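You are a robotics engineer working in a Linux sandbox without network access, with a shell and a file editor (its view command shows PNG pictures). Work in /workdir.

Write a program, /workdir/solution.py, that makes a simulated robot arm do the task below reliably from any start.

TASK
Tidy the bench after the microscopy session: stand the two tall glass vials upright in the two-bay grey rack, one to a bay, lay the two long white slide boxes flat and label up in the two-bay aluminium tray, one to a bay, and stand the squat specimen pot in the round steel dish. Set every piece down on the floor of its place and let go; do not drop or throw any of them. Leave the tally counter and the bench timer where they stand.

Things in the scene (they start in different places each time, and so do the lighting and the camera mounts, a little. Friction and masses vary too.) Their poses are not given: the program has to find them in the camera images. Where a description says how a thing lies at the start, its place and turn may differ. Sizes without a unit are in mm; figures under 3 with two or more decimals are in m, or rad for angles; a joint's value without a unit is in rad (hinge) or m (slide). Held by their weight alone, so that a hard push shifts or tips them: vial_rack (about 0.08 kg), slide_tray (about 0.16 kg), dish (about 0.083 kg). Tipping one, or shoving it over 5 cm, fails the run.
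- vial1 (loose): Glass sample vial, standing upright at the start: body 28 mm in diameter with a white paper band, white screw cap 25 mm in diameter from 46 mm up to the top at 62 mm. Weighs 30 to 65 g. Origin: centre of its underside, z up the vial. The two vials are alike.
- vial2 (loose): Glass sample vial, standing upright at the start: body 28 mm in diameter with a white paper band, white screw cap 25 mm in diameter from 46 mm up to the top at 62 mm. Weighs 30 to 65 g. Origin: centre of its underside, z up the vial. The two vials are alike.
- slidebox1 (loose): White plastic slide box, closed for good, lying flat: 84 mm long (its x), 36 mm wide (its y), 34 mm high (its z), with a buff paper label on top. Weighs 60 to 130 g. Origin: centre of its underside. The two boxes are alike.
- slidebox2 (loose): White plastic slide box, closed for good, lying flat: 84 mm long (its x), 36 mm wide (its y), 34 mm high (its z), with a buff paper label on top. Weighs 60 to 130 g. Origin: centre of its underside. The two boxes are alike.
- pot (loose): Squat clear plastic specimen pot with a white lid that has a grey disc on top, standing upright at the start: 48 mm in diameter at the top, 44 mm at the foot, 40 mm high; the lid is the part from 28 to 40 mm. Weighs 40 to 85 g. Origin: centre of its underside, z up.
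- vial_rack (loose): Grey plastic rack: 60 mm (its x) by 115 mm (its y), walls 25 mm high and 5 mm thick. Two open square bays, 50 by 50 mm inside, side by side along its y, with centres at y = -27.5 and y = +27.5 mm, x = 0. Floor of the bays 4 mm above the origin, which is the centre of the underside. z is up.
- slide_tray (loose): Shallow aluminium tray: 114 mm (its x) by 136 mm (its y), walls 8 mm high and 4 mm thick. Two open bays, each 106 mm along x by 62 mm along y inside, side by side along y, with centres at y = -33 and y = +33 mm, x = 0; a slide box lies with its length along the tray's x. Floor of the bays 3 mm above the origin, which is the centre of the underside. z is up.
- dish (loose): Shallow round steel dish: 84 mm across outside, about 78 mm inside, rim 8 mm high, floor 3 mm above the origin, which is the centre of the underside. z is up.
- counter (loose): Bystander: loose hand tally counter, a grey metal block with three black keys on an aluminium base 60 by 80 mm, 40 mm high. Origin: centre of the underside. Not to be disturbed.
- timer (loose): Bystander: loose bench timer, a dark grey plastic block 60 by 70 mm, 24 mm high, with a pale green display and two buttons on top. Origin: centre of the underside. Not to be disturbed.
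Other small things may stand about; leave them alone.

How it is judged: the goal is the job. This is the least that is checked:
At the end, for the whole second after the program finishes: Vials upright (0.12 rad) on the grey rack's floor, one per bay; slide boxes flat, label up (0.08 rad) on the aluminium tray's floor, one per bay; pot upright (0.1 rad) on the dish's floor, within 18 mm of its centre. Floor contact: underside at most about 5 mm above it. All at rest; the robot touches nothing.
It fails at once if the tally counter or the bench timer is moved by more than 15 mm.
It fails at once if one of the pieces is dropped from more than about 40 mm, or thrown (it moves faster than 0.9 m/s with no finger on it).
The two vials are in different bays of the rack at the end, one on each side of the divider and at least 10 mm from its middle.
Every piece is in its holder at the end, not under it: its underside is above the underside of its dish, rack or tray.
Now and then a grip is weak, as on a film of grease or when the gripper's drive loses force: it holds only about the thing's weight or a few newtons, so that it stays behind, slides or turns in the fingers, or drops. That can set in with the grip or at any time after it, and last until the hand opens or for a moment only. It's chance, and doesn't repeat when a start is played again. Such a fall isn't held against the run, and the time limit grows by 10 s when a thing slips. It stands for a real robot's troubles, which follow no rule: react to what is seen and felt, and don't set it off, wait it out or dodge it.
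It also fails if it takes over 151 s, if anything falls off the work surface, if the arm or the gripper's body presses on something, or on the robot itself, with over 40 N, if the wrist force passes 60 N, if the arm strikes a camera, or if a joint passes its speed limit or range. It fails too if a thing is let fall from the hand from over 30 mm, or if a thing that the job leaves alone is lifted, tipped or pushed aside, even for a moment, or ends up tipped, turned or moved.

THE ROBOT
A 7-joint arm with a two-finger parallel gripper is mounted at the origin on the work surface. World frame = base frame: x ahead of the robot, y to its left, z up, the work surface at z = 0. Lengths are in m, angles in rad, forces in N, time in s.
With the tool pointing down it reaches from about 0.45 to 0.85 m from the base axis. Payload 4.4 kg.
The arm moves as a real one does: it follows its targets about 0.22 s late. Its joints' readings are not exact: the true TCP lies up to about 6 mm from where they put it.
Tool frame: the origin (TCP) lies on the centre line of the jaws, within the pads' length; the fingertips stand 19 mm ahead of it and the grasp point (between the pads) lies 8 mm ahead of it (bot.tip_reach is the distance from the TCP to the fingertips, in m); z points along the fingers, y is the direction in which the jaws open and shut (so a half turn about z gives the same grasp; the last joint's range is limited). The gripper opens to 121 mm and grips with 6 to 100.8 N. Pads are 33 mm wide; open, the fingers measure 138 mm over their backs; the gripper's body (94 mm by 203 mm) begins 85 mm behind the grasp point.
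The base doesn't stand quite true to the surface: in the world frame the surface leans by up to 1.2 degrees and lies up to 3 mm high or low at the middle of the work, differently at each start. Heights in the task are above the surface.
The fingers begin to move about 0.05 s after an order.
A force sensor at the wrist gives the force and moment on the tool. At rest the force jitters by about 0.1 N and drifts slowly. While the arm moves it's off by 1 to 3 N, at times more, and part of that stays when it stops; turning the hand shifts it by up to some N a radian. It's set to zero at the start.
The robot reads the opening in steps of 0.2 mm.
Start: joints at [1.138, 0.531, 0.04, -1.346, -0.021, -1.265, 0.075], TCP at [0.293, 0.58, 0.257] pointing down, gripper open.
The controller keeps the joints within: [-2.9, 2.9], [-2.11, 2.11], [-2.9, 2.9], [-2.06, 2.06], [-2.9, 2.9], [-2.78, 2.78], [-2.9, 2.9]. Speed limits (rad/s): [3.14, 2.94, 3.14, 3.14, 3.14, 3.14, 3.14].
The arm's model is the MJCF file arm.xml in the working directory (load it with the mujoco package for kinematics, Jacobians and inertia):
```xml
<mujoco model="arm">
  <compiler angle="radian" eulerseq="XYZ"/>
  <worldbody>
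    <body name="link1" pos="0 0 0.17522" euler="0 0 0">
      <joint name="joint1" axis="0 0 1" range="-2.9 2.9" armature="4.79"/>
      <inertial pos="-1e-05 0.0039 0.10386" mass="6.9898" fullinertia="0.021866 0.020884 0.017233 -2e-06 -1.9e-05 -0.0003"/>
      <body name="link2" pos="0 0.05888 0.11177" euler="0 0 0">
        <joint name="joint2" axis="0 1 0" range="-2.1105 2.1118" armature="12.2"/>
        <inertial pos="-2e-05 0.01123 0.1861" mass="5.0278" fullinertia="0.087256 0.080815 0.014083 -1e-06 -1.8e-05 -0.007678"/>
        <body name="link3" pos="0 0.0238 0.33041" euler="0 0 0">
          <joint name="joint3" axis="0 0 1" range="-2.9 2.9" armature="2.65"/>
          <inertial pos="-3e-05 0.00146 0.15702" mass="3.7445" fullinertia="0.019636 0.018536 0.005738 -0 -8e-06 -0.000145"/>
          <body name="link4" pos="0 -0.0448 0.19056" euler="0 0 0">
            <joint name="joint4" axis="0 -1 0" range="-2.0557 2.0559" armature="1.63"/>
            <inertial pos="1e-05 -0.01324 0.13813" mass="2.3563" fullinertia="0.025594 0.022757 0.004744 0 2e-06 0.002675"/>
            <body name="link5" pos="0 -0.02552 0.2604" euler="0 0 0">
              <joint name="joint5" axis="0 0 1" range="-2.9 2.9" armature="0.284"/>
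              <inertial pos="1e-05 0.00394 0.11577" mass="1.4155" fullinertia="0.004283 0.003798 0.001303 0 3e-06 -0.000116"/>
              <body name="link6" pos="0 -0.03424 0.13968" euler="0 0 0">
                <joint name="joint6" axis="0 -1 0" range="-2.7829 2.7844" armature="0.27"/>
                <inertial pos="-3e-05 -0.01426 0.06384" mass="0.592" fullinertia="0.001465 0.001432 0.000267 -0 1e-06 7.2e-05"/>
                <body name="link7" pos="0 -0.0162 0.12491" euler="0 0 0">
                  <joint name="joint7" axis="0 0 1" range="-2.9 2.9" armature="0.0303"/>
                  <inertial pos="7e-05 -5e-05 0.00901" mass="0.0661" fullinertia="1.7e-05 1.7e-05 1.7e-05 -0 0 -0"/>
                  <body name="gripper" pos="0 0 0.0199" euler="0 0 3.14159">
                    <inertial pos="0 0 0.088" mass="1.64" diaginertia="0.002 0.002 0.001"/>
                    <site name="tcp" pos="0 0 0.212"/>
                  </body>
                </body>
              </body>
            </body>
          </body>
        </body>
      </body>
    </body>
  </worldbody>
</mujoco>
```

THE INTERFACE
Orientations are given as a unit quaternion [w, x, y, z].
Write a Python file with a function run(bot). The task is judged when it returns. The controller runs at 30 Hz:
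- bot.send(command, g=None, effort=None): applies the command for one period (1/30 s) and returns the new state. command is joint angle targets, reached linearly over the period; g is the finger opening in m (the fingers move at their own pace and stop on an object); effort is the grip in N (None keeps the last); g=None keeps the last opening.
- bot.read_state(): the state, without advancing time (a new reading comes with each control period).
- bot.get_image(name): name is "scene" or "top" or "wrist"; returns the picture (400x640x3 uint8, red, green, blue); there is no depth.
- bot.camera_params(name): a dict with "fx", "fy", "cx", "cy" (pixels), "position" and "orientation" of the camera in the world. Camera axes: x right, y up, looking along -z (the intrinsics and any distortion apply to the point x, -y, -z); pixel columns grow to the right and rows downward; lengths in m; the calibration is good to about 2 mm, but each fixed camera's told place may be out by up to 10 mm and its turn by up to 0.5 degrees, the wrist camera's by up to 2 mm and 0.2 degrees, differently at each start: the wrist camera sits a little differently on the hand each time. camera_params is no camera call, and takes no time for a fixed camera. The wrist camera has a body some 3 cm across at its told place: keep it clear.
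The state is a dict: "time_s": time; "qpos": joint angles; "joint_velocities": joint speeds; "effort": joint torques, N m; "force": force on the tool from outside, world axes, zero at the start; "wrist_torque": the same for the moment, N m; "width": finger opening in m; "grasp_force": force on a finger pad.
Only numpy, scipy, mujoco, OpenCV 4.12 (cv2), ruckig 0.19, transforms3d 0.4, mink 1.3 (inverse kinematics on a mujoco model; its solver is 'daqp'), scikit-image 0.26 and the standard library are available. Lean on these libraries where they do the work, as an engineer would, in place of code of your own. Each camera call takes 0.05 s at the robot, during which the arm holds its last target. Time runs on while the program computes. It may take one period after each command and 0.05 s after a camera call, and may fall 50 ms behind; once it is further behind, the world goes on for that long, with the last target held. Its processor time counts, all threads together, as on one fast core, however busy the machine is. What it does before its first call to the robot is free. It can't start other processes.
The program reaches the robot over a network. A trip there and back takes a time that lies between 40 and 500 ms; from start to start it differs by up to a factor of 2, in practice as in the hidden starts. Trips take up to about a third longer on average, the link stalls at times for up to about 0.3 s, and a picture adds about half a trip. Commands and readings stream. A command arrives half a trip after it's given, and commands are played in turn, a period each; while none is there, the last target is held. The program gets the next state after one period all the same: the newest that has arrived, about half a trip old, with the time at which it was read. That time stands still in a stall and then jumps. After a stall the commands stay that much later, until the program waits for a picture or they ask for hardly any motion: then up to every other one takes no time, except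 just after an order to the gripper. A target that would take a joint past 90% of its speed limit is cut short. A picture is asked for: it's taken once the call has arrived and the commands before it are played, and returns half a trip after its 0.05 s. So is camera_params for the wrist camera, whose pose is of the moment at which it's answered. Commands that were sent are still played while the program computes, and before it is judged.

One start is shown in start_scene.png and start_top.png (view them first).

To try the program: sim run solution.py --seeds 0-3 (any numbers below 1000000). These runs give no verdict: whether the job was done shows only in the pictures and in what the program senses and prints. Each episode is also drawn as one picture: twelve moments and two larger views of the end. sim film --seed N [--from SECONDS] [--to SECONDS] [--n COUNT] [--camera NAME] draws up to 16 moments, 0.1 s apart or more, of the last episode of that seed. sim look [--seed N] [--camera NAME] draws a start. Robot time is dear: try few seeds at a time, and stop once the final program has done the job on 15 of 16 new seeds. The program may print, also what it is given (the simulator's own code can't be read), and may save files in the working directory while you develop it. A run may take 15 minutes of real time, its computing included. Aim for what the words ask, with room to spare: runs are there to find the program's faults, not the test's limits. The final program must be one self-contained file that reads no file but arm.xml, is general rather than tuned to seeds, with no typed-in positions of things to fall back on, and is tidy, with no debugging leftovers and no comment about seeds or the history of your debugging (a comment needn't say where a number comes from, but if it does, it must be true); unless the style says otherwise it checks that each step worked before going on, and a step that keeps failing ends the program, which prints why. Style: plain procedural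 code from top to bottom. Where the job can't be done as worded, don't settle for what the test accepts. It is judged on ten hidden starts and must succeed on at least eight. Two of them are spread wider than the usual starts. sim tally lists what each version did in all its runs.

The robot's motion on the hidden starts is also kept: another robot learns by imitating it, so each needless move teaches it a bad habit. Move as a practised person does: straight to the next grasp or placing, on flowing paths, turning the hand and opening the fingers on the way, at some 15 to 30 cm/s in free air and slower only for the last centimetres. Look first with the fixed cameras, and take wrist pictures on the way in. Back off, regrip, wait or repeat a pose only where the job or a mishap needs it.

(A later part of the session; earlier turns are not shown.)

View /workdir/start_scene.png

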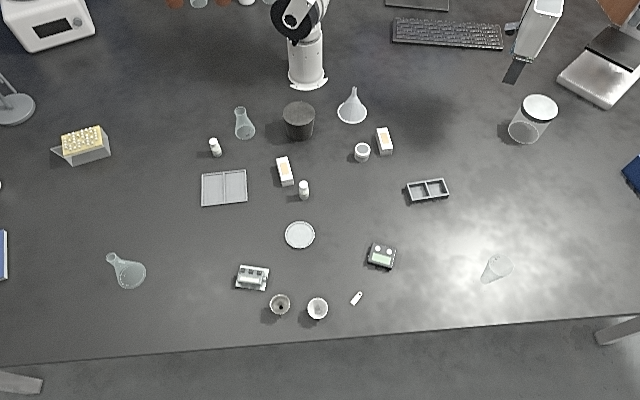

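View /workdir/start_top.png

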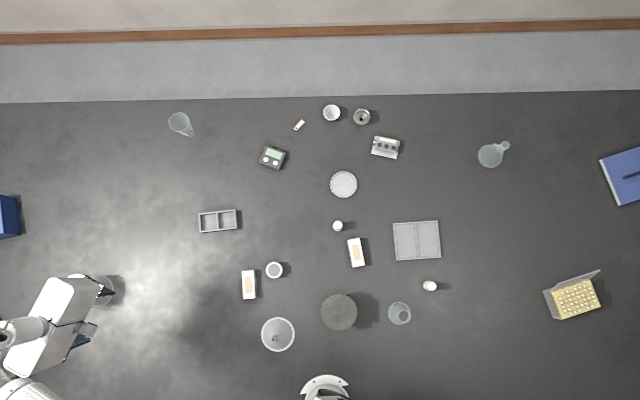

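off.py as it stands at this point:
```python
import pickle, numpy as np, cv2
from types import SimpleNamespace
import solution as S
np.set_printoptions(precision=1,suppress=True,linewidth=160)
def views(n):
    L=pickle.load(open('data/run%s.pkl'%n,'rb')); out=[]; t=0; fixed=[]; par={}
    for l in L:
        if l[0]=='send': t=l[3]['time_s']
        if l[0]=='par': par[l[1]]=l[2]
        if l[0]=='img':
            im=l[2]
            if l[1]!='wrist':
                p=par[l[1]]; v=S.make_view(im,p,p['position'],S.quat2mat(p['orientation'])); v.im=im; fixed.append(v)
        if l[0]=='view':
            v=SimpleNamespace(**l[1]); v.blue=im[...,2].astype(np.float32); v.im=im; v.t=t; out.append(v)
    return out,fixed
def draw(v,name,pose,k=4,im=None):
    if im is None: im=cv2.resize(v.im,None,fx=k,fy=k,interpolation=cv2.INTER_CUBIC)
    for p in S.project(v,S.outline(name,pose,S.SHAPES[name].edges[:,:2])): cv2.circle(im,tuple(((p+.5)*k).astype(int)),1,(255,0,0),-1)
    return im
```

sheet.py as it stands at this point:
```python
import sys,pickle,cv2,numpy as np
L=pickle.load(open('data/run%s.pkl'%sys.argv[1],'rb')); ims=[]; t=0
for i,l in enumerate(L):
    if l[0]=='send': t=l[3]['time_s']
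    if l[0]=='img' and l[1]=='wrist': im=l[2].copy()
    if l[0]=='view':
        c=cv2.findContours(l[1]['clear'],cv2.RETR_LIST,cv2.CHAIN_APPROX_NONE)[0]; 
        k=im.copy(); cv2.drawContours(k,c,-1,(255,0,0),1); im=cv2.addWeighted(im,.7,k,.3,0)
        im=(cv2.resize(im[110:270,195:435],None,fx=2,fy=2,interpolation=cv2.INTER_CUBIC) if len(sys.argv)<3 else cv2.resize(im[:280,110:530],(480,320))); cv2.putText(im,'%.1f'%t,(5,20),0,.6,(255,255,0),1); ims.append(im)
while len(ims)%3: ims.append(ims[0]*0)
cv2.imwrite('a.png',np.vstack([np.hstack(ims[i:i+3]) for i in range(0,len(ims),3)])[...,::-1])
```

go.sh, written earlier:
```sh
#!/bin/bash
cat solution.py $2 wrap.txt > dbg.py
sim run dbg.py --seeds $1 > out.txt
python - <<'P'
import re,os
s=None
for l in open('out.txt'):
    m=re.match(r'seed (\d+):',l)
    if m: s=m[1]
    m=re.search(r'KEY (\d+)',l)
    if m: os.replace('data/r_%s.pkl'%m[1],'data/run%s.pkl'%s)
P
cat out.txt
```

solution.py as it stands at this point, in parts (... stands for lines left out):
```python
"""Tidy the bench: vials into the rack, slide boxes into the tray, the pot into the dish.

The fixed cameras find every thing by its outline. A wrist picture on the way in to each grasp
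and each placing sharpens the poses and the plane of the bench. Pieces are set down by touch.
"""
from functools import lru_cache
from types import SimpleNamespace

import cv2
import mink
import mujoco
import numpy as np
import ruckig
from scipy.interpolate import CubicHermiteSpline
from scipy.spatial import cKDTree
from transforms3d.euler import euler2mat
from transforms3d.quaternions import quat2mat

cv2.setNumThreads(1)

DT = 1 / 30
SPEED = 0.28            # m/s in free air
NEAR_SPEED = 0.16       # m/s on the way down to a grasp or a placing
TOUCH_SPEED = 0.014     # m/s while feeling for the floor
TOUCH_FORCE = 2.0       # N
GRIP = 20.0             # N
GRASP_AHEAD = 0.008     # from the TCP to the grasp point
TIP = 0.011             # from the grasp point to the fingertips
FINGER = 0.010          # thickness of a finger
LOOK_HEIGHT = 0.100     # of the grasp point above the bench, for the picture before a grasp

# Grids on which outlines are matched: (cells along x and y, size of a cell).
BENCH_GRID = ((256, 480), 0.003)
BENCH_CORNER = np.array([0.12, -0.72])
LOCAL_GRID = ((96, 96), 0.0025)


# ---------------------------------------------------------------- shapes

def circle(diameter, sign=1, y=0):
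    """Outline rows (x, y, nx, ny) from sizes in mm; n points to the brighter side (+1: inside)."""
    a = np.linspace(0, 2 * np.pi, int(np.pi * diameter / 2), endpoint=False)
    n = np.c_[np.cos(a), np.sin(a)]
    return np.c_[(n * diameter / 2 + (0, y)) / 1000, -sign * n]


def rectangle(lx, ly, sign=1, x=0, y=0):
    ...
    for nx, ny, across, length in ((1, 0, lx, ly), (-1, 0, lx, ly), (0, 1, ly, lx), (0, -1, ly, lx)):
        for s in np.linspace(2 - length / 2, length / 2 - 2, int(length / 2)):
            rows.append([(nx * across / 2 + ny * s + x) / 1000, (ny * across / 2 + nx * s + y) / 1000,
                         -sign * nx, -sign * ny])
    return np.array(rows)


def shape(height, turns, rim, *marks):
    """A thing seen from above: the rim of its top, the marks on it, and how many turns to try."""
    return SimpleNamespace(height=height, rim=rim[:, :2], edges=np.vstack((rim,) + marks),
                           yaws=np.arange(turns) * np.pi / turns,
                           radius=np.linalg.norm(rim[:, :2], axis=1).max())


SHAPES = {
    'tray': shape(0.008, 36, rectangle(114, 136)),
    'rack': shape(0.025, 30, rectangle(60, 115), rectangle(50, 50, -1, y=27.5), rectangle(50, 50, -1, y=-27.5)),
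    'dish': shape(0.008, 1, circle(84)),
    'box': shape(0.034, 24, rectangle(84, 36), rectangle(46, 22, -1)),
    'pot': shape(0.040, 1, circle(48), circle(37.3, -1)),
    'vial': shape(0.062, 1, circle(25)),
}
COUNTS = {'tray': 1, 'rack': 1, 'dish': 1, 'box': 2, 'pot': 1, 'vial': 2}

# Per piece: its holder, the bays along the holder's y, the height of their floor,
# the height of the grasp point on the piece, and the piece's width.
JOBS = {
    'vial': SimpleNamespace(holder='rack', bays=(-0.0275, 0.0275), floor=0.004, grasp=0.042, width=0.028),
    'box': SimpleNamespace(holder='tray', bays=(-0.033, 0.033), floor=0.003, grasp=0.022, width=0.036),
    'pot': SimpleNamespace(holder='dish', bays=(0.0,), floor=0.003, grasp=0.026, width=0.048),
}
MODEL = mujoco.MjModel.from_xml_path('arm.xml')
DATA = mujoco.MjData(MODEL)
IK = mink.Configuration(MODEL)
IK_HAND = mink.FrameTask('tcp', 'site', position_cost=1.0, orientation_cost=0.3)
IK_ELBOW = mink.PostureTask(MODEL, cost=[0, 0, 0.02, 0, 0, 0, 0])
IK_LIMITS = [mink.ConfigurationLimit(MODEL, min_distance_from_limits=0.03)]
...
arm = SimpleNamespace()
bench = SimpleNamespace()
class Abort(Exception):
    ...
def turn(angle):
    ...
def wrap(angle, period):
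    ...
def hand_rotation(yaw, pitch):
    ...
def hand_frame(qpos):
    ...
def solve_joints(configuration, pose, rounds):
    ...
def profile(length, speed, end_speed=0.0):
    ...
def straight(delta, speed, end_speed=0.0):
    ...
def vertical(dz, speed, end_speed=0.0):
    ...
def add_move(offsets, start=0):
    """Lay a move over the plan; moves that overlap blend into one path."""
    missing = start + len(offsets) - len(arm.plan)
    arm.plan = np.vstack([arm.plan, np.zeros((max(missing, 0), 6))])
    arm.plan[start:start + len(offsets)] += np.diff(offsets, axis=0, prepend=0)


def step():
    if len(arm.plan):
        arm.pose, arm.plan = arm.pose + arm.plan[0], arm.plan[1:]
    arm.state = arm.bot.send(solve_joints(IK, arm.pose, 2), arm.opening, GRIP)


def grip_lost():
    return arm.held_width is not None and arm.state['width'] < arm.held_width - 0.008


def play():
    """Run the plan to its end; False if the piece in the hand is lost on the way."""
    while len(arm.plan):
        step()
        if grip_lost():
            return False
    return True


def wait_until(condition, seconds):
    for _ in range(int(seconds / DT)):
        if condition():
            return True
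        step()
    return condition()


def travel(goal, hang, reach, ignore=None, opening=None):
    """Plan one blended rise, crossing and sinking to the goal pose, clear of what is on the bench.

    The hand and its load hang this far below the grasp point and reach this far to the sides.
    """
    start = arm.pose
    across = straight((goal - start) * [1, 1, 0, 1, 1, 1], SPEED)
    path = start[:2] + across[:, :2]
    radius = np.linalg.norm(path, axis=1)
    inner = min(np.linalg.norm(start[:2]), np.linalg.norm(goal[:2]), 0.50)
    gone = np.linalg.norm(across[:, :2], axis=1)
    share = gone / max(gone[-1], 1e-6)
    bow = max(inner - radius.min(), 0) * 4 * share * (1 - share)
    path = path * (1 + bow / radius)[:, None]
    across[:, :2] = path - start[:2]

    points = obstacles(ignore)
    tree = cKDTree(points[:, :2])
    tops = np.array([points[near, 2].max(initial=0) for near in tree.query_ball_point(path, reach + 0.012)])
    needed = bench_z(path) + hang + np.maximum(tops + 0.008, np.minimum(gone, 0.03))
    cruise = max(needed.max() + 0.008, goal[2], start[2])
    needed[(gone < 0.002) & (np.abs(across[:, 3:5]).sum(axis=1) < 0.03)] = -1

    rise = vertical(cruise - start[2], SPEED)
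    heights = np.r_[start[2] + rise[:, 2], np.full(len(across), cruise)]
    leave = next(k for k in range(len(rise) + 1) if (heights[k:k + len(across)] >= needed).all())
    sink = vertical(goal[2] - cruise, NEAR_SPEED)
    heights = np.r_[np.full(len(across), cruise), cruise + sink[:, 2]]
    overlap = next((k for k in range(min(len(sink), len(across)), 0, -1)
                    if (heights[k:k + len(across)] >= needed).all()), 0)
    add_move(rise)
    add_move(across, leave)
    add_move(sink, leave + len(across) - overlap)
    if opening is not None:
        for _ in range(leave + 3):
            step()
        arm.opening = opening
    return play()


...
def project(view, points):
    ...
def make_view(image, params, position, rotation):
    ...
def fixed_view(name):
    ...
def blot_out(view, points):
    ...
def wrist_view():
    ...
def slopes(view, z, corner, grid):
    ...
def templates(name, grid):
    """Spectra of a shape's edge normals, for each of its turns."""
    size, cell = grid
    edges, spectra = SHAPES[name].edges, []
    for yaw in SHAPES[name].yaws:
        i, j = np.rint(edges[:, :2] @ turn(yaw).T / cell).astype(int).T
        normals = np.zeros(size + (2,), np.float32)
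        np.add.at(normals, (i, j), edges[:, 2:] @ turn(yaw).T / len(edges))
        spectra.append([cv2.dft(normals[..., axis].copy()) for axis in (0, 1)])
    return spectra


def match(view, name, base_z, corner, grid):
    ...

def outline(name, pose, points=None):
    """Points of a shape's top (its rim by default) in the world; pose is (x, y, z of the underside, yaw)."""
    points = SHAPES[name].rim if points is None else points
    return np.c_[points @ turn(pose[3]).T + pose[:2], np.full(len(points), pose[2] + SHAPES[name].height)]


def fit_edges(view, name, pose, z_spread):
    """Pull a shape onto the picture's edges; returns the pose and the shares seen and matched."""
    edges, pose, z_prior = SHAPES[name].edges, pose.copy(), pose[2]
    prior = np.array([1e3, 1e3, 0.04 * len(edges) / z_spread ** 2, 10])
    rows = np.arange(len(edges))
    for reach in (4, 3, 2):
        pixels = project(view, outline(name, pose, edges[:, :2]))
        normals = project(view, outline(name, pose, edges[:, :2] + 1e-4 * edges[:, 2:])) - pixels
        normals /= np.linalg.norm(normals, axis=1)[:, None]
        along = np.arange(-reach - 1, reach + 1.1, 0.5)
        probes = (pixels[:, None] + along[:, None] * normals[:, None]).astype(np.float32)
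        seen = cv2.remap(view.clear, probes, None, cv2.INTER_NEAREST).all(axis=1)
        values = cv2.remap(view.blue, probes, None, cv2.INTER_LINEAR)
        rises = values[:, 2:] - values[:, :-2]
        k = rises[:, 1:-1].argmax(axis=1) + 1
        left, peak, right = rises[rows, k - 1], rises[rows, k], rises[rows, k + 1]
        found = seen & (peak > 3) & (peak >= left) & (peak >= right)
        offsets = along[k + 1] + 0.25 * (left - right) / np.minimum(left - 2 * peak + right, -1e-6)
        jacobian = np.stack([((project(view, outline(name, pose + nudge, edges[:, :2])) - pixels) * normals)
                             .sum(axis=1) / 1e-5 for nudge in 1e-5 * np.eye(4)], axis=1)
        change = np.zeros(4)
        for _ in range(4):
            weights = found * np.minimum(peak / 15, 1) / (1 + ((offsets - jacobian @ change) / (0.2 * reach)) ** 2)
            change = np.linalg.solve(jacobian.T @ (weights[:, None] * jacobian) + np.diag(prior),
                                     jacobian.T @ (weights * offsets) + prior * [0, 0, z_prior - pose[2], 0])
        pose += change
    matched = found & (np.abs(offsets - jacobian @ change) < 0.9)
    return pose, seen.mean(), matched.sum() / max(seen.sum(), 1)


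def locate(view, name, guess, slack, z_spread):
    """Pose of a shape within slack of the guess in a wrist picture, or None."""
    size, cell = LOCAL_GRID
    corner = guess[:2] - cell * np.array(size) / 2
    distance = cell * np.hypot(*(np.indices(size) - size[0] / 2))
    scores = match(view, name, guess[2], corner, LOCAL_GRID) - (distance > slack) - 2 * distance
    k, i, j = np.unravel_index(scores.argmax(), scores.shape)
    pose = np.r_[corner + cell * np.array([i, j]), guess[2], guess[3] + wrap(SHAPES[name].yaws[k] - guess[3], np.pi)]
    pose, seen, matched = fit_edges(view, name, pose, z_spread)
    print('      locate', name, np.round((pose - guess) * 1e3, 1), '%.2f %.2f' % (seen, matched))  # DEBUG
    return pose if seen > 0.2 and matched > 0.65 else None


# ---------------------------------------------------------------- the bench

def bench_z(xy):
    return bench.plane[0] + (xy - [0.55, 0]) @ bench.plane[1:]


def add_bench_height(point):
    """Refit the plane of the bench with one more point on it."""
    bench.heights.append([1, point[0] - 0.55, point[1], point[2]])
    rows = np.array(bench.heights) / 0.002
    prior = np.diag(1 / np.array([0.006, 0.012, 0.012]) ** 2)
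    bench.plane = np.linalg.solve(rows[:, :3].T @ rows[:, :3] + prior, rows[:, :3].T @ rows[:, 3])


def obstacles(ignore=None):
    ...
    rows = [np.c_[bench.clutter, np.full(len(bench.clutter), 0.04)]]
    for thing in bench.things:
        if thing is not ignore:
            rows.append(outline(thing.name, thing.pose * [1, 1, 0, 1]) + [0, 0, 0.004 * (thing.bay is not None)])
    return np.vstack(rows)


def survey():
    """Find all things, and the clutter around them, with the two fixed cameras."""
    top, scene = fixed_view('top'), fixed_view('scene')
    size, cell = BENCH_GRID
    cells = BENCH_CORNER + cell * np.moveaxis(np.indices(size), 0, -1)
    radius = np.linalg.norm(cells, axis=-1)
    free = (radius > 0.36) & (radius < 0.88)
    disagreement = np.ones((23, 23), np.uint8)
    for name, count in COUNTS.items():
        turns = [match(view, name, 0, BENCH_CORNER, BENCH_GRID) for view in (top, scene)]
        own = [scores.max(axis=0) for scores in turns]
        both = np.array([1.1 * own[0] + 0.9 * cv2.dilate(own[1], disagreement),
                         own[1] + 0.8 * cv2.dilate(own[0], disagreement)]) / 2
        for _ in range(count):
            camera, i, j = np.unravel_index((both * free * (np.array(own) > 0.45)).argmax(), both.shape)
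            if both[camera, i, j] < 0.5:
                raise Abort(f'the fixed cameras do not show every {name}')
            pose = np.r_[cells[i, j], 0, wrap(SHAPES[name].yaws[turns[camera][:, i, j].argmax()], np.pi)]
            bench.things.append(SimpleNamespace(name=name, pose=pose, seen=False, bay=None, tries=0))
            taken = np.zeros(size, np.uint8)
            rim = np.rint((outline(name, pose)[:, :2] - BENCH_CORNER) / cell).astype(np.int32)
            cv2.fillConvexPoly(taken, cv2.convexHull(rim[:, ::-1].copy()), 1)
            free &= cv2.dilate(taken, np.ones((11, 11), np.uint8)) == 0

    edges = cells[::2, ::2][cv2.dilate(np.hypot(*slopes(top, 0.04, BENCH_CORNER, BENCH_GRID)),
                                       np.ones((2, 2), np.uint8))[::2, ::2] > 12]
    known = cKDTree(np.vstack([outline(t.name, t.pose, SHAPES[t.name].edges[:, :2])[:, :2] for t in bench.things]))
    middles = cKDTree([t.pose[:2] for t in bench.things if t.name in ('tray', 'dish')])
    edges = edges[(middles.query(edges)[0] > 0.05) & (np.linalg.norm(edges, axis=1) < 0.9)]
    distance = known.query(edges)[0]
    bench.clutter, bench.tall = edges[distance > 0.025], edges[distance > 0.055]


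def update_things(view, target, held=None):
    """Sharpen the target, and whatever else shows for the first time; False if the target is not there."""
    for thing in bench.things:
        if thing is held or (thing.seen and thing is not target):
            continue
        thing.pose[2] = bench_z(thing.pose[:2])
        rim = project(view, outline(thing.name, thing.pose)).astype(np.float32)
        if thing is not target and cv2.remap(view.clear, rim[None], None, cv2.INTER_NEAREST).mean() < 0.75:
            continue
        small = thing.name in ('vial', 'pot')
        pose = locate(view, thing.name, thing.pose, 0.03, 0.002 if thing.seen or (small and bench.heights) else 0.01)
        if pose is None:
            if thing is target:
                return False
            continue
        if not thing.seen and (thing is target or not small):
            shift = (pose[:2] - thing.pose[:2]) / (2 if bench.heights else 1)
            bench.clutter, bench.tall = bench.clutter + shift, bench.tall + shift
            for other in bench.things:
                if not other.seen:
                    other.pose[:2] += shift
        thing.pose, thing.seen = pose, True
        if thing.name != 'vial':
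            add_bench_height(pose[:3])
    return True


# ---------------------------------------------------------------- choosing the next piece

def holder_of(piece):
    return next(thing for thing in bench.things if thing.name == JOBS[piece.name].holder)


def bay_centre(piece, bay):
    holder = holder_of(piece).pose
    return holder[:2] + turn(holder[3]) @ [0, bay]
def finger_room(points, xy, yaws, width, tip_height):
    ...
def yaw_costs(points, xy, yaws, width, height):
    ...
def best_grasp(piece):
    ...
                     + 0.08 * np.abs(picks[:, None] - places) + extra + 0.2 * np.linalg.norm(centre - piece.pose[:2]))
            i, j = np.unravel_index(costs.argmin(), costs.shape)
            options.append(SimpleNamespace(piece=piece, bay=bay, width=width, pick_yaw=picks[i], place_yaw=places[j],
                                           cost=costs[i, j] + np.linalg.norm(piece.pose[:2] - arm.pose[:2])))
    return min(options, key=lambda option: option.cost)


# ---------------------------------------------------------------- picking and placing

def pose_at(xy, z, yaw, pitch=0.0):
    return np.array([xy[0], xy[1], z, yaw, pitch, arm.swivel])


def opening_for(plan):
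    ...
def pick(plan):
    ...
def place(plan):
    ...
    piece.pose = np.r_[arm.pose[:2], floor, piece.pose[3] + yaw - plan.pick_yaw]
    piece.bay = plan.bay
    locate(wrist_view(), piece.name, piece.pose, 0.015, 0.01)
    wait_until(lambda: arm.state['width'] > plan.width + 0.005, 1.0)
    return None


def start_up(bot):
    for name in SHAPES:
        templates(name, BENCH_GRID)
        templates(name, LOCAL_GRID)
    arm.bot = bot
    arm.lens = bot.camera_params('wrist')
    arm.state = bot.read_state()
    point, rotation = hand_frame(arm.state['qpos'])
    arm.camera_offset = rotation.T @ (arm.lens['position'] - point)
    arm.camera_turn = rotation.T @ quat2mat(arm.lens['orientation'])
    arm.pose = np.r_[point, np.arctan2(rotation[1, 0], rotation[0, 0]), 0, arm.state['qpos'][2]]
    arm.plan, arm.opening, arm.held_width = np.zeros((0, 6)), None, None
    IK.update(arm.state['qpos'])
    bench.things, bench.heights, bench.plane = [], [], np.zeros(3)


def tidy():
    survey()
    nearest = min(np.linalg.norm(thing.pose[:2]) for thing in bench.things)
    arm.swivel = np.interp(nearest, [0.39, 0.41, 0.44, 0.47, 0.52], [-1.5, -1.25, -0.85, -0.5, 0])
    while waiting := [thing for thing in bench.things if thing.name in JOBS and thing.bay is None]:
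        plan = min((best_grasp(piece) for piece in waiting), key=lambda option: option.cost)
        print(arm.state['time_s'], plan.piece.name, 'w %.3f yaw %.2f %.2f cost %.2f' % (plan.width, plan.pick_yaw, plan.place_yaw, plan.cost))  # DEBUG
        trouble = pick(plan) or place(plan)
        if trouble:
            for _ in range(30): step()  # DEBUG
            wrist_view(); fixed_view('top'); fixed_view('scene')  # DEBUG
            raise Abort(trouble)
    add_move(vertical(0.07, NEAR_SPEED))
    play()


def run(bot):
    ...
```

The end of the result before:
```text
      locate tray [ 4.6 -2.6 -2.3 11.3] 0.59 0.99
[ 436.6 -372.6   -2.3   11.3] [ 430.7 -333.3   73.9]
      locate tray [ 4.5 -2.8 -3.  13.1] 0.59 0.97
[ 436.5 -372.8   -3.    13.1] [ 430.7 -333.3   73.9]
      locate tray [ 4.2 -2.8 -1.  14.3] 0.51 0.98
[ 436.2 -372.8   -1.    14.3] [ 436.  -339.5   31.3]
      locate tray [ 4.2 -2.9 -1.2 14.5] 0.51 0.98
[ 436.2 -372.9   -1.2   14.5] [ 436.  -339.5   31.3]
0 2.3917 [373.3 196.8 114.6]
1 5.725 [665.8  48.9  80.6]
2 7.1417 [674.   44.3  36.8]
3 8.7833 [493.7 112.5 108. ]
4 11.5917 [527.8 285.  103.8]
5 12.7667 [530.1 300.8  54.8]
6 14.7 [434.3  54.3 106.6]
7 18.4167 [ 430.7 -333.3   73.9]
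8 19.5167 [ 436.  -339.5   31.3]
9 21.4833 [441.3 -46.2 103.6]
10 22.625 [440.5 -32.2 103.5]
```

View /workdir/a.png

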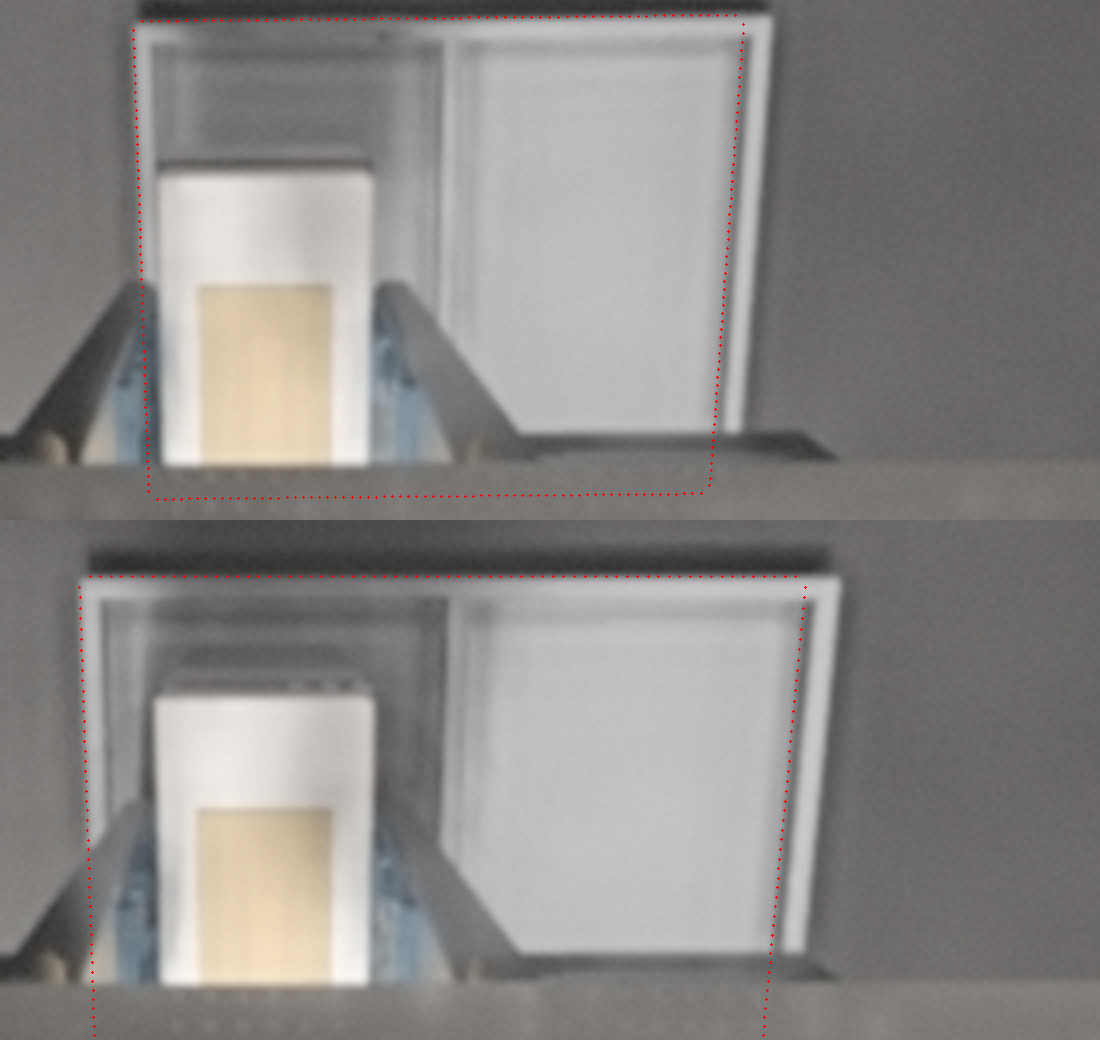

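```bash
cd /workdir; python - <<'E'
s=open('solution.py').read()
def rep(a,b,n=1):
    global s
    assert s.count(a)>=1,a
    s=s.replace(a,b)
def between(a,b,new):
    global s
    i=s.index(a); j=s.index(b,i); s=s[:i]+new+s[j:]
rep("TOUCH_FORCE = 2.0       # N\nGRIP = 20.0             # N","GRIP = 14.0             # N")
between("def shape(","# Per piece",'''def shape(height, turns, rim, marks=(), fine=(), top=None, period=np.pi):
    """A thing seen from above: its rim at this height, the marks within, and how many turns to try.

    The fine marks are too narrow for the search and only serve the close fit.
    """
    return SimpleNamespace(height=height, top=top or height, period=period, rim=rim[:, :2],
                           marks=np.vstack([rim, *marks]), edges=np.vstack([rim, *marks, *fine]),
                           yaws=np.arange(turns) * period / turns, radius=np.linalg.norm(rim[:, :2], axis=1).max())


SHAPES = {
    'tray': shape(0.008, 36, rectangle(114, 136), fine=[rectangle(106, 62, -1, y=y) for y in (-33, 33)]),
    'rack': shape(0.025, 30, rectangle(60, 115), [rectangle(50, 50, -1, y=y) for y in (-27.5, 27.5)]),
    'dish': shape(0.008, 1, circle(84)),
    'box': shape(0.034, 24, rectangle(84, 36), [rectangle(46, 22, -1)]),
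    'pot': shape(0.040, 1, circle(48), [circle(37.3, -1)]),
    'vial': shape(0.062, 1, circle(25)),
}
COUNTS = {'tray': 1, 'rack': 1, 'dish': 1, 'box': 2, 'pot': 1, 'vial': 2}

''')
rep("def circle(diameter, sign=1, y=0):","def circle(diameter, sign=1):")
rep("(n * diameter / 2 + (0, y)) / 1000","n * diameter / 2000")
rep("grasp=0.022","grasp=0.025"); rep("grasp=0.026","grasp=0.027")
rep("edges, spectra = SHAPES[name].edges, []","edges, spectra = SHAPES[name].marks, []")
rep("    return pose, seen.mean(), matched.sum() / max(seen.sum(), 1)","    return SimpleNamespace(pose=pose, seen=seen.mean(), matched=matched.sum() / max(seen.sum(), 1),\n                           support=(matched * np.sqrt(np.abs(peak))).sum() / max(seen.sum(), 1))")
rep("returns the pose and the shares seen and matched.","gives the pose, the shares seen and matched, and their strength.")
between("def locate(","# ---------------------------------------------------------------- the bench",'''def locate(view, name, guess, slack, z_spread):
    """The best fit of a shape within slack of the guess in a wrist picture, or None."""
    size, cell = LOCAL_GRID
    corner = guess[:2] - cell * np.array(size) / 2
    distance = cell * np.hypot(*(np.indices(size) - size[0] / 2))
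    fits = []
    for z in guess[2] + np.array([0, -1.5, 1.5] if z_spread > 0.0025 else [0]) * z_spread:
        scores = match(view, name, z, corner, LOCAL_GRID) - (distance > slack) - 2 * distance
        k, i, j = np.unravel_index(scores.argmax(), scores.shape)
        yaw = guess[3] + wrap(SHAPES[name].yaws[k] - guess[3], SHAPES[name].period)
        fits.append(fit_edges(view, name, np.r_[corner + cell * np.array([i, j]), z, yaw], guess[2], z_spread))
    fit = max(fits, key=lambda fit: fit.support)
    print('      locate', name, np.round((fit.pose - guess)[:3] * 1e3, 1), '%.2f %.2f %.1f' % (fit.seen, fit.matched, fit.support))  # DEBUG
    return fit if fit.seen > 0.2 and fit.matched > 0.55 else None


''')
rep("def fit_edges(view, name, pose, z_spread):","def fit_edges(view, name, pose, z_prior, z_spread):")
rep("    edges, pose, z_prior = SHAPES[name].edges, pose.copy(), pose[2]","    edges, pose = SHAPES[name].edges, pose.copy()")
open('solution.py','w').write(s)
E
python - <<'E'
from off import *
import time
V,_=views(4)
for v in (V[7],V[8]):
  for z in (0,0.003,0.012):
    for sp in (0.002,0.004,0.008):
      t=time.time(); p=S.locate(v,'tray',np.array([.432,-.37,z,0]),.03,sp); print(z,sp,p.pose*1e3,'%.3f'%(time.time()-t))
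E
```

```text
      locate tray [ 4.5 -2.1 -0.6] 0.57 0.55 2.5
Traceback (most recent call last):
  File "<stdin>", line 7, in <module>
AttributeError: 'NoneType' object has no attribute 'pose'
```

```bash
cd /workdir; python - <<'E'
from off import *
import time
V,_=views(4)
for v in (V[7],V[8]):
  for z in (0,0.003,0.012):
    for sp in (0.002,0.004,0.008):
      t=time.time(); p=S.locate(v,'tray',np.array([.432,-.37,z,0]),.03,sp); print(z,sp,p and p.pose*1e3,'%.3f'%(time.time()-t))
E
```

```text
      locate tray [ 4.5 -2.1 -0.6] 0.57 0.55 2.5
0 0.002 None 0.013
      locate tray [ 4.6 -7.4  1.1] 0.57 0.56 3.1
0 0.004 [ 436.6 -377.4    1.1   13.8] 0.020
      locate tray [ 4.7 -4.3  8.6] 0.56 0.77 4.1
0 0.008 [ 436.7 -374.3    8.6   14.3] 0.018
      locate tray [ 4.5 -0.3  0. ] 0.57 0.48 2.2
0.003 0.002 None 0.006
      locate tray [ 4.6 -5.3  3. ] 0.56 0.65 3.5
0.003 0.004 [ 436.6 -375.3    6.    16.3] 0.018
      locate tray [ 4.7 -4.2  5.9] 0.56 0.78 4.1
0.003 0.008 [ 436.7 -374.2    8.9   13.7] 0.018
      locate tray [ 4.8 -3.3 -0.7] 0.56 0.77 3.9
0.012 0.002 [ 436.8 -373.3   11.3   10.7] 0.006
      locate tray [ 4.7 -3.8 -1.9] 0.56 0.81 4.2
0.012 0.004 [ 436.7 -373.8   10.1   11.7] 0.018
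      locate tray [ 4.7 -4.  -2.5] 0.56 0.79 4.2
0.012 0.008 [ 436.7 -374.     9.5   12.8] 0.017
      locate tray [ 4.2 -2.6 -0.4] 0.48 0.75 3.4
0 0.002 [ 436.2 -372.6   -0.4   13.8] 0.006
      locate tray [ 4.4 -8.5  0.3] 0.47 0.72 3.7
0 0.004 [ 436.4 -378.5    0.3   13.6] 0.018
      locate tray [ 4.8 -4.5  8.7] 0.47 0.88 4.5
0 0.008 [ 436.8 -374.5    8.7   14.3] 0.018
      locate tray [ 4.4 -1.1 -0.2] 0.47 0.58 2.7
0.003 0.002 [ 436.4 -371.1    2.8   14. ] 0.006
      locate tray [ 4.7 -5.4  3.6] 0.47 0.79 4.0
0.003 0.004 [ 436.7 -375.4    6.6   15.3] 0.019
      locate tray [ 4.8 -4.5  5.9] 0.47 0.89 4.6
0.003 0.008 [ 436.8 -374.5    8.9   14. ] 0.018
      locate tray [ 4.9 -3.6 -1. ] 0.46 0.83 4.2
0.012 0.002 [ 436.9 -373.6   11.    12.5] 0.006
      locate tray [ 4.8 -4.  -1.9] 0.46 0.90 4.6
0.012 0.004 [ 436.8 -374.    10.1   12.9] 0.018
      locate tray [ 4.8 -4.3 -2.5] 0.46 0.91 4.7
0.012 0.008 [ 436.8 -374.3    9.5   13.2] 0.018
```

```bash
cd /workdir; python - <<'E'
s=open('solution.py').read()
def rep(a,b):
    global s
    assert s.count(a)>=1,a
    s=s.replace(a,b)
def between(a,b,new):
    global s
    i=s.index(a); j=s.index(b,i) if b else len(s); s=s[:i]+new+s[j:]
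rep("from functools import lru_cache\n","from functools import lru_cache\nfrom itertools import permutations\n")
rep("""    'vial': shape(0.062, 1, circle(25)),
""","""    'vial': shape(0.062, 1, circle(25)),
    # Toppled pieces; x points to the end that belongs on top (for the box, to one of its sides).
    'lying vial': shape(0.014, 36, rectangle(62, 27), top=0.028, period=2 * np.pi),
    'lying pot': shape(0.023, 36, rectangle(40, 46), top=0.048, period=2 * np.pi),
    'lying box': shape(0.035, 24, rectangle(35, 84)),
""")
between("def step():","def wait_until",'''def step():
    if len(arm.plan):
        arm.pose, arm.plan = arm.pose + arm.plan[0], arm.plan[1:]
    arm.state = arm.bot.send(solve_joints(IK, arm.pose, 2), arm.opening, GRIP)
    if arm.held_width and (arm.state['grasp_force'] < 0.6 * GRIP or arm.state['width'] < arm.held_width - 0.002):
        arm.grip_faltered = True


def grip_lost():
    return bool(arm.held_width) and arm.state['width'] < arm.held_width - 0.008


def brake():
    """Replace the plan by a smooth stop."""
    arm.plan = arm.plan[:7] * np.linspace(7 / 8, 1 / 8, 7)[:len(arm.plan), None]
    while len(arm.plan):
        step()


def play(periods=None):
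    """Run the plan; stop and return False if the piece in the hand is lost or the hand meets something."""
    for _ in range(len(arm.plan[:periods])):
        step()
        if grip_lost() or np.linalg.norm(arm.state['force']) > BUMP_FORCE:
            arm.mishap_at = hand_frame(arm.state['qpos'])[0]
            if not grip_lost() and arm.plan[:1, 2].sum() > 0:
                continue    # already rising away from the contact
            brake()
            return False
    return True


''')
rep("GRIP = 14.0             # N\n","GRIP = 14.0             # N\nBUMP_FORCE = 15.0       # N on the wrist that stop a move\n")
rep("np.maximum(tops + 0.008, np.minimum(gone, 0.03))","np.maximum(tops + 0.010, np.minimum(gone, 0.03))")
rep("""    if opening is not None:
        for _ in range(leave + 3):
            step()
        arm.opening = opening
    return play()
""","""    if opening is not None:
        if not play(leave + 10):    # the fingers answer sooner than the arm, so let it get clear first
            return False
        arm.opening = opening
    return play()
""")
between("def add_bench_height","def survey",'''def add_bench_height(point, spread):
    """Refit the plane of the bench with one more point on it."""
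    bench.heights.append(np.array([1, point[0] - 0.55, point[1], point[2]]) / spread)
    rows = np.array(bench.heights)
    prior = np.diag(1 / np.array([0.006, 0.012, 0.012]) ** 2)
    bench.plane = np.linalg.solve(rows[:, :3].T @ rows[:, :3] + prior, rows[:, :3].T @ rows[:, 3])


def obstacles(ignore=None):
    """Rows (x, y, height above the bench) along the rims of things and of the clutter."""
    rows = [np.c_[bench.clutter, np.full(len(bench.clutter), 0.04)]]
    for thing in bench.things:
        if thing is not ignore:
            rim = outline(thing.shape, thing.pose)
            rim[:, 2] = SHAPES[thing.shape].top + 0.004 * (thing.bay is not None)
            rows.append(rim)
    return np.vstack(rows)


''')
rep("SimpleNamespace(name=name, pose=pose, seen=False, bay=None, tries=0)","SimpleNamespace(name=name, shape=name, pose=pose, seen=False, bay=None, mishaps=0)")
between("def update_things","# ---------------------------------------------------------------- choosing",'''def update_things(view, target, held=None):
    """Sharpen the target, and whatever else shows for the first time; False if the target is not there."""
    for thing in bench.things:
        if thing is held or (thing.seen and thing is not target):
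            continue
        small = thing.name in ('vial', 'pot')
        if not thing.seen or (small and thing.shape == thing.name and not thing.mishaps):
            thing.pose[2] = bench_z(thing.pose[:2])
        rim = project(view, outline(thing.shape, thing.pose)).astype(np.float32)
        if thing is not target and cv2.remap(view.clear, rim[None], None, cv2.INTER_NEAREST).mean() < 0.75:
            continue
        z_spread = 0.003 if thing.seen or (small and bench.heights) else 0.008
        fit = locate(view, thing.shape, thing.pose, 0.018 if thing.seen else 0.03, z_spread)
        if fit is None:
            if thing is target:
                return False
            continue
        if not thing.seen and (thing is target or not small):
            # The fixed cameras' error is much the same for all things, so pass it on.
            shift = (fit.pose[:2] - thing.pose[:2]) / (2 if bench.heights else 1)
            bench.clutter, bench.tall = bench.clutter + shift, bench.tall + shift
            for other in bench.things:
                if not other.seen:
                    other.pose[:2] += shift
        thing.pose, thing.seen = fit.pose, True
        if not thing.mishaps:
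            add_bench_height(fit.pose, {'vial': 0.008, 'pot': 0.004}.get(thing.name, 0.002) / fit.seen)
    return True


''')
between("# ---------------------------------------------------------------- picking","def start_up",'''def next_grasp(waiting):
    """The grasp that is easiest now and leaves the least empty travel for the rest."""
    def cost(plan):
        rest = [piece for piece in waiting if piece is not plan.piece]
        return plan.cost + min(sum(np.linalg.norm(holder_of(a).pose[:2] - b.pose[:2])
                                   for a, b in zip((plan.piece,) + order, order)) for order in permutations(rest))
    return min((best_grasp(piece) for piece in waiting), key=cost)


# ---------------------------------------------------------------- picking and placing

def pose_at(xy, z, yaw, pitch=0.0):
    return np.array([xy[0], xy[1], z, yaw, pitch, arm.swivel])


def opening_for(piece, yaw, width, height):
    """Jaw opening that shares the free gap between the piece and its neighbours."""
    room = finger_room(obstacles(piece), piece.pose[:2], [yaw], width, height - TIP)[0]
    return width + np.clip(room - FINGER, 0.010, 0.022)


def take(goal, width):
    """Go down to the goal pose and close the fingers; True if they hold something this wide."""
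    aim = straight((goal - arm.pose) * [1, 1, 0, 1, 1, 1], SPEED)
    add_move(aim)
    add_move(vertical(goal[2] - arm.pose[2], NEAR_SPEED), max(len(aim) - 9, 0))
    if not play():
        return False
    wait_until(lambda: np.linalg.norm(hand_frame(arm.state['qpos'])[0] - goal[:3]) < 0.008, 1.0)
    arm.opening = 0.0
    wait_until(lambda: arm.state['grasp_force'] > 0.6 * GRIP or arm.state['width'] < width - 0.008, 0.8)
    print('   grip', arm.state['time_s'], arm.state['width'], '%.1f' % arm.state['grasp_force'])  # DEBUG
    if abs(arm.state['width'] - width) > 0.005:
        return False
    arm.held_width, arm.grip_faltered = min(arm.state['width'], width), False
    return True


def lower(goal, doubt=0.0):
    """Sink, ever more slowly, until the piece stands; the goal pose is where it should, less the doubt.

    Returns how far above the goal it touched, or None if nothing was felt.
    """
    add_move(straight((goal - arm.pose) * [1, 1, 0, 1, 1, 1], SPEED))
    speed, forces = 0.0, []
    while arm.pose[2] > goal[2] - 0.010 and not grip_lost():
        to_go = arm.pose[2] - goal[2]
        ease = max(3.0 * (to_go - doubt - 0.004), min(0.012, 3.0 * (to_go - 0.004)), 0)
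        speed = min(speed + 0.7 * DT, NEAR_SPEED, TOUCH_SPEED + ease)
        add_move(np.array([[0, 0, -speed * DT, 0, 0, 0]]))
        step()
        height = hand_frame(arm.state['qpos'])[0][2] - goal[2]
        forces.append(arm.state['force'][2])
        # Higher up, push a little harder, so that a piece that hangs askew is turned level.
        if forces[-1] - np.median(forces) > (3.5 if height < 0.006 else 12.0):
            print('   touch %.2f z %.1f' % (arm.state['time_s'], height * 1e3), np.round(arm.state['force'], 1), arm.state['width'], arm.grip_faltered)  # DEBUG
            arm.plan = arm.plan[:0]
            add_move(vertical(goal[2] + height - arm.pose[2], SPEED))
            return height
    print('   no touch')  # DEBUG
    arm.mishap_at = hand_frame(arm.state['qpos'])[0]
    return None


def release(width):
    """Open just enough to come clear of the piece; True once the fingers are off it."""
    arm.held_width, arm.opening = None, width + 0.009
    opened = wait_until(lambda: arm.state['width'] > width + 0.001, 1.5)
    play()
    return opened


def pick(plan):
    """Returns what went wrong, or None."""
    piece, height = plan.piece, JOBS[plan.piece.name].grasp
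    yaw_before = piece.pose[3]
    above = pose_at(piece.pose[:2], bench_z(piece.pose[:2]) + LOOK_HEIGHT, plan.pick_yaw)
    arrived = travel(above, TIP, 0.04, opening=opening_for(piece, plan.pick_yaw, plan.width, height))
    arm.mishap_at = piece.pose[:3].copy()
    if not arrived:
        return 'the hand met something on the way'
    if not update_things(wrist_view(), piece):
        return 'it is not where it was'
    if piece.name == 'box':
        plan.pick_yaw += wrap(piece.pose[3] - yaw_before, np.pi)
    if not take(pose_at(piece.pose[:2], piece.pose[2] + height, plan.pick_yaw), plan.width):
        return 'the fingers did not close on it'
    return None


def seat_in_hand(view, plan):
    """How far the held piece has shifted from where it was grasped, and the doubt in its height.

    Also blots the piece out of the view. A vial is too hidden by the fingers to be measured.
    """
    name = plan.piece.name
    yaw = np.arctan2(view.hand_rotation[1, 0], view.hand_rotation[0, 0]) + plan.piece.pose[3] - plan.pick_yaw
    seat = np.r_[view.hand - [0, 0, JOBS[name].grasp], yaw]
    fit = None if name == 'vial' else locate(view, name, seat, 0.02, 0.008)
    rim = outline(name, seat, 1.15 * SHAPES[name].rim)
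    blot_out(view, np.vstack([rim, rim - [0, 0, SHAPES[name].height]]))
    if fit is None:
        return np.zeros(2), 0.025 if arm.grip_faltered or name == 'box' else 0.0
    shift = fit.pose[:3] - seat[:3]
    slid = arm.grip_faltered or shift[2] < -0.006
    return shift[:2] * (name == 'box' and np.linalg.norm(shift[:2]) > 0.004), 0.025 * slid


def place(plan):
    """Returns what went wrong, or None."""
    piece, job, holder = plan.piece, JOBS[plan.piece.name], holder_of(plan.piece)
    xy, yaw_before = bay_centre(piece, plan.bay), holder.pose[3]
    reach = max(SHAPES[piece.name].radius, plan.width / 2 + 0.015)
    above = pose_at(xy, bench_z(xy) + job.grasp + 0.05, plan.place_yaw)
    if not travel(above, job.grasp, reach, ignore=piece) and grip_lost():
        return 'it slipped out of the fingers'
    if np.linalg.norm(arm.pose[:3] - above[:3]) > 0.002:
        raise Abort(f'the {piece.name} ran into something on the way to the {holder.name}')

    view = wrist_view()
    shift, doubt = seat_in_hand(view, plan)
    if not update_things(view, holder, held=piece):
        doubt = max(doubt, 0.01)
    yaw = plan.place_yaw + (wrap(holder.pose[3] - yaw_before, np.pi) if piece.name == 'box' else 0)
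    xy, floor = bay_centre(piece, plan.bay), holder.pose[2] + job.floor
    height = lower(pose_at(xy - shift, floor + job.grasp, yaw), doubt)
    if grip_lost():
        return 'it slipped out of the fingers'
    if not release(plan.width):
        raise Abort('the gripper does not open')
    piece.pose = np.r_[xy, floor, piece.pose[3] + yaw - plan.pick_yaw]
    arm.mishap_at = piece.pose[:3].copy()
    if height is None or height > 0.007:
        return 'the floor was not felt where it should be'
    piece.bay = plan.bay
    return None


#RECOVERY

''')
rep("    arm.plan, arm.opening, arm.held_width = np.zeros((0, 6)), None, None\n","    arm.plan, arm.opening, arm.held_width, arm.grip_faltered = np.zeros((0, 6)), None, None, False\n")
rep("min((best_grasp(piece) for piece in waiting), key=lambda option: option.cost)","next_grasp(waiting)")
open('solution.py','w').write(s)
E
cat > lay.txt <<'E'


def lay(piece, xy, u, side=1):
    """Test helper: put an upright piece on its side at xy with its top pointing along the angle u."""
    name = piece.name
    width = {'vial': .028, 'pot': .048, 'box': .084}[name]; h = {'vial': .031, 'pot': .026, 'box': .024}[name]
    th = np.arctan2(piece.pose[1], piece.pose[0])
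    yaw = th - np.pi / 2 if name != 'box' else th + wrap(piece.pose[3] + np.pi / 2 - th, np.pi)
    travel(pose_at(piece.pose[:2], .11, yaw), TIP, .05, opening=width + .02)
    update_things(wrist_view(), piece)
    if name == 'box': yaw += wrap(piece.pose[3] + np.pi / 2 - yaw, np.pi)
    arm.held_width = None
    take(pose_at(piece.pose[:2], piece.pose[2] + (h if name != 'box' else .022), yaw), width)
    mid = np.array([.64 * np.cos(-.05), .64 * np.sin(-.05)]) if False else xy
    # stand it on the free spot, regrasp tilted, and tip it over
    th = np.arctan2(xy[1], xy[0]); yaw = th - np.pi / 2
    arm.swivel = 0.0
    travel(pose_at(xy, bench_z(xy) + .08, yaw), .04, .05, ignore=piece)
    lower(pose_at(xy, bench_z(xy) + h, yaw), .01); release(width); arm.opening = width + .02
    piece.pose = np.r_[xy, bench_z(xy), 0]
    travel(pose_at(xy, bench_z(xy) + .1, yaw, -side * np.pi / 4), .02, .05)
    take(pose_at(xy, bench_z(xy) + h, yaw, -side * np.pi / 4), width)
    travel(pose_at(xy, bench_z(xy) + .07, yaw, side * np.pi / 4), .04, .05, ignore=piece)
    add_move(straight(np.array([0, 0, 0, 0, 0, 0.]), 1))
    lower(pose_at(xy, bench_z(xy) + {'vial': .02, 'pot': .023, 'box': .02}[name], yaw, side * np.pi / 4), .01)
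    release(width + .01)
    add_move(vertical(.07, SPEED)); play()
    piece.shape = 'lying ' + name; piece.pose[3] = yaw + (0 if side > 0 else np.pi)


def free_spots():
    pts = obstacles(); c = np.array([[r * np.cos(a), r * np.sin(a)] for r in (.55, .6, .65, .7) for a in np.arange(-.9, .91, .05)])
    d = cKDTree(pts[:, :2]).query(c)[0]; e = cKDTree(pts[pts[:, 2] > .036, :2]).query(c)[0]
    return c[np.argmax(np.minimum(d + .08, e))]
E
python - <<'E'
s=open('/workdir/lay.txt').read().replace("    mid = np.array([.64 * np.cos(-.05), .64 * np.sin(-.05)]) if False else xy\n","")
open('/workdir/lay.txt','w').write(s)
open('/workdir/lay1.txt','w').write(s+'''

def tidy():
    survey()
    for name in ('vial', 'pot', 'box'):
        arm.swivel = -0.9
        piece = next(t for t in bench.things if t.name == name); xy = free_spots(); print(name, xy)
        lay(piece, xy, 0)
        for dy, z in ((0, .1), (1.2, .14)):
            travel(pose_at(xy, bench_z(xy) + z, np.arctan2(xy[1], xy[0]) - dy), TIP, .05, opening=.12); wait_until(lambda: False, .4); wrist_view()
    travel(pose_at([.3, .5], .25, 1.), TIP, .05); wait_until(lambda: False, .4); fixed_view('top'); fixed_view('scene')
''')
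E
./go.sh 13 lay1.txt; python sheet.py 13
```

```text
seed 13: ran (67.78 s, 0.19 s of it while the program computed)
  peaks (forces smoothed over 0.04 s; joint_speed as a share of its limit): {'wrist_N': 30.12, 'joint_speed': 0.67}
  printed:
    vial [ 0.4876947  -0.50214926]
          locate tray [0.  1.  9.8] 1.00 0.91 4.7
          locate vial [-9.6 -6.6 -0.2] 0.77 0.87 4.9
       grip 3.4 0.027450000000000002 14.0
       touch 8.93 z 3.7 [1.3 1.6 7. ] 0.027450000000000002 False
       grip 12.2 0.027450000000000002 14.0
       touch 16.50 z 1.0 [-0.3 -1.6  5.4] 0.027450000000000002 False
    pot [0.5526366  0.23365101]
          locate pot [-0.7 -1.4  1.5] 1.00 1.00 6.5
       grip 24.75 0.04758 14.1
       touch 29.34 z -0.9 [ 1.  -1.   4.4] 0.04758 False
       grip 32.55 0.04758 12.2
       touch 36.78 z -0.3 [ 0.9 -2.8 10.6] 0.04758 False
    box [ 0.34188548 -0.4308298 ]
          locate box [-1.  -0.5 -2. ] 1.00 1.00 5.7
       grip 44.9 0.083997 14.0
       touch 49.77 z 1.2 [ 0.4  1.1 14.6] 0.083997 False
       grip 52.9667 0.083997 14.0
       touch 57.20 z 1.0 [-2.4 -3.9 10.6] 0.083997 False
    KEY 408051
seed 13 drawn, picture: /workdir/pics/film_35_13.png
1 run
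```

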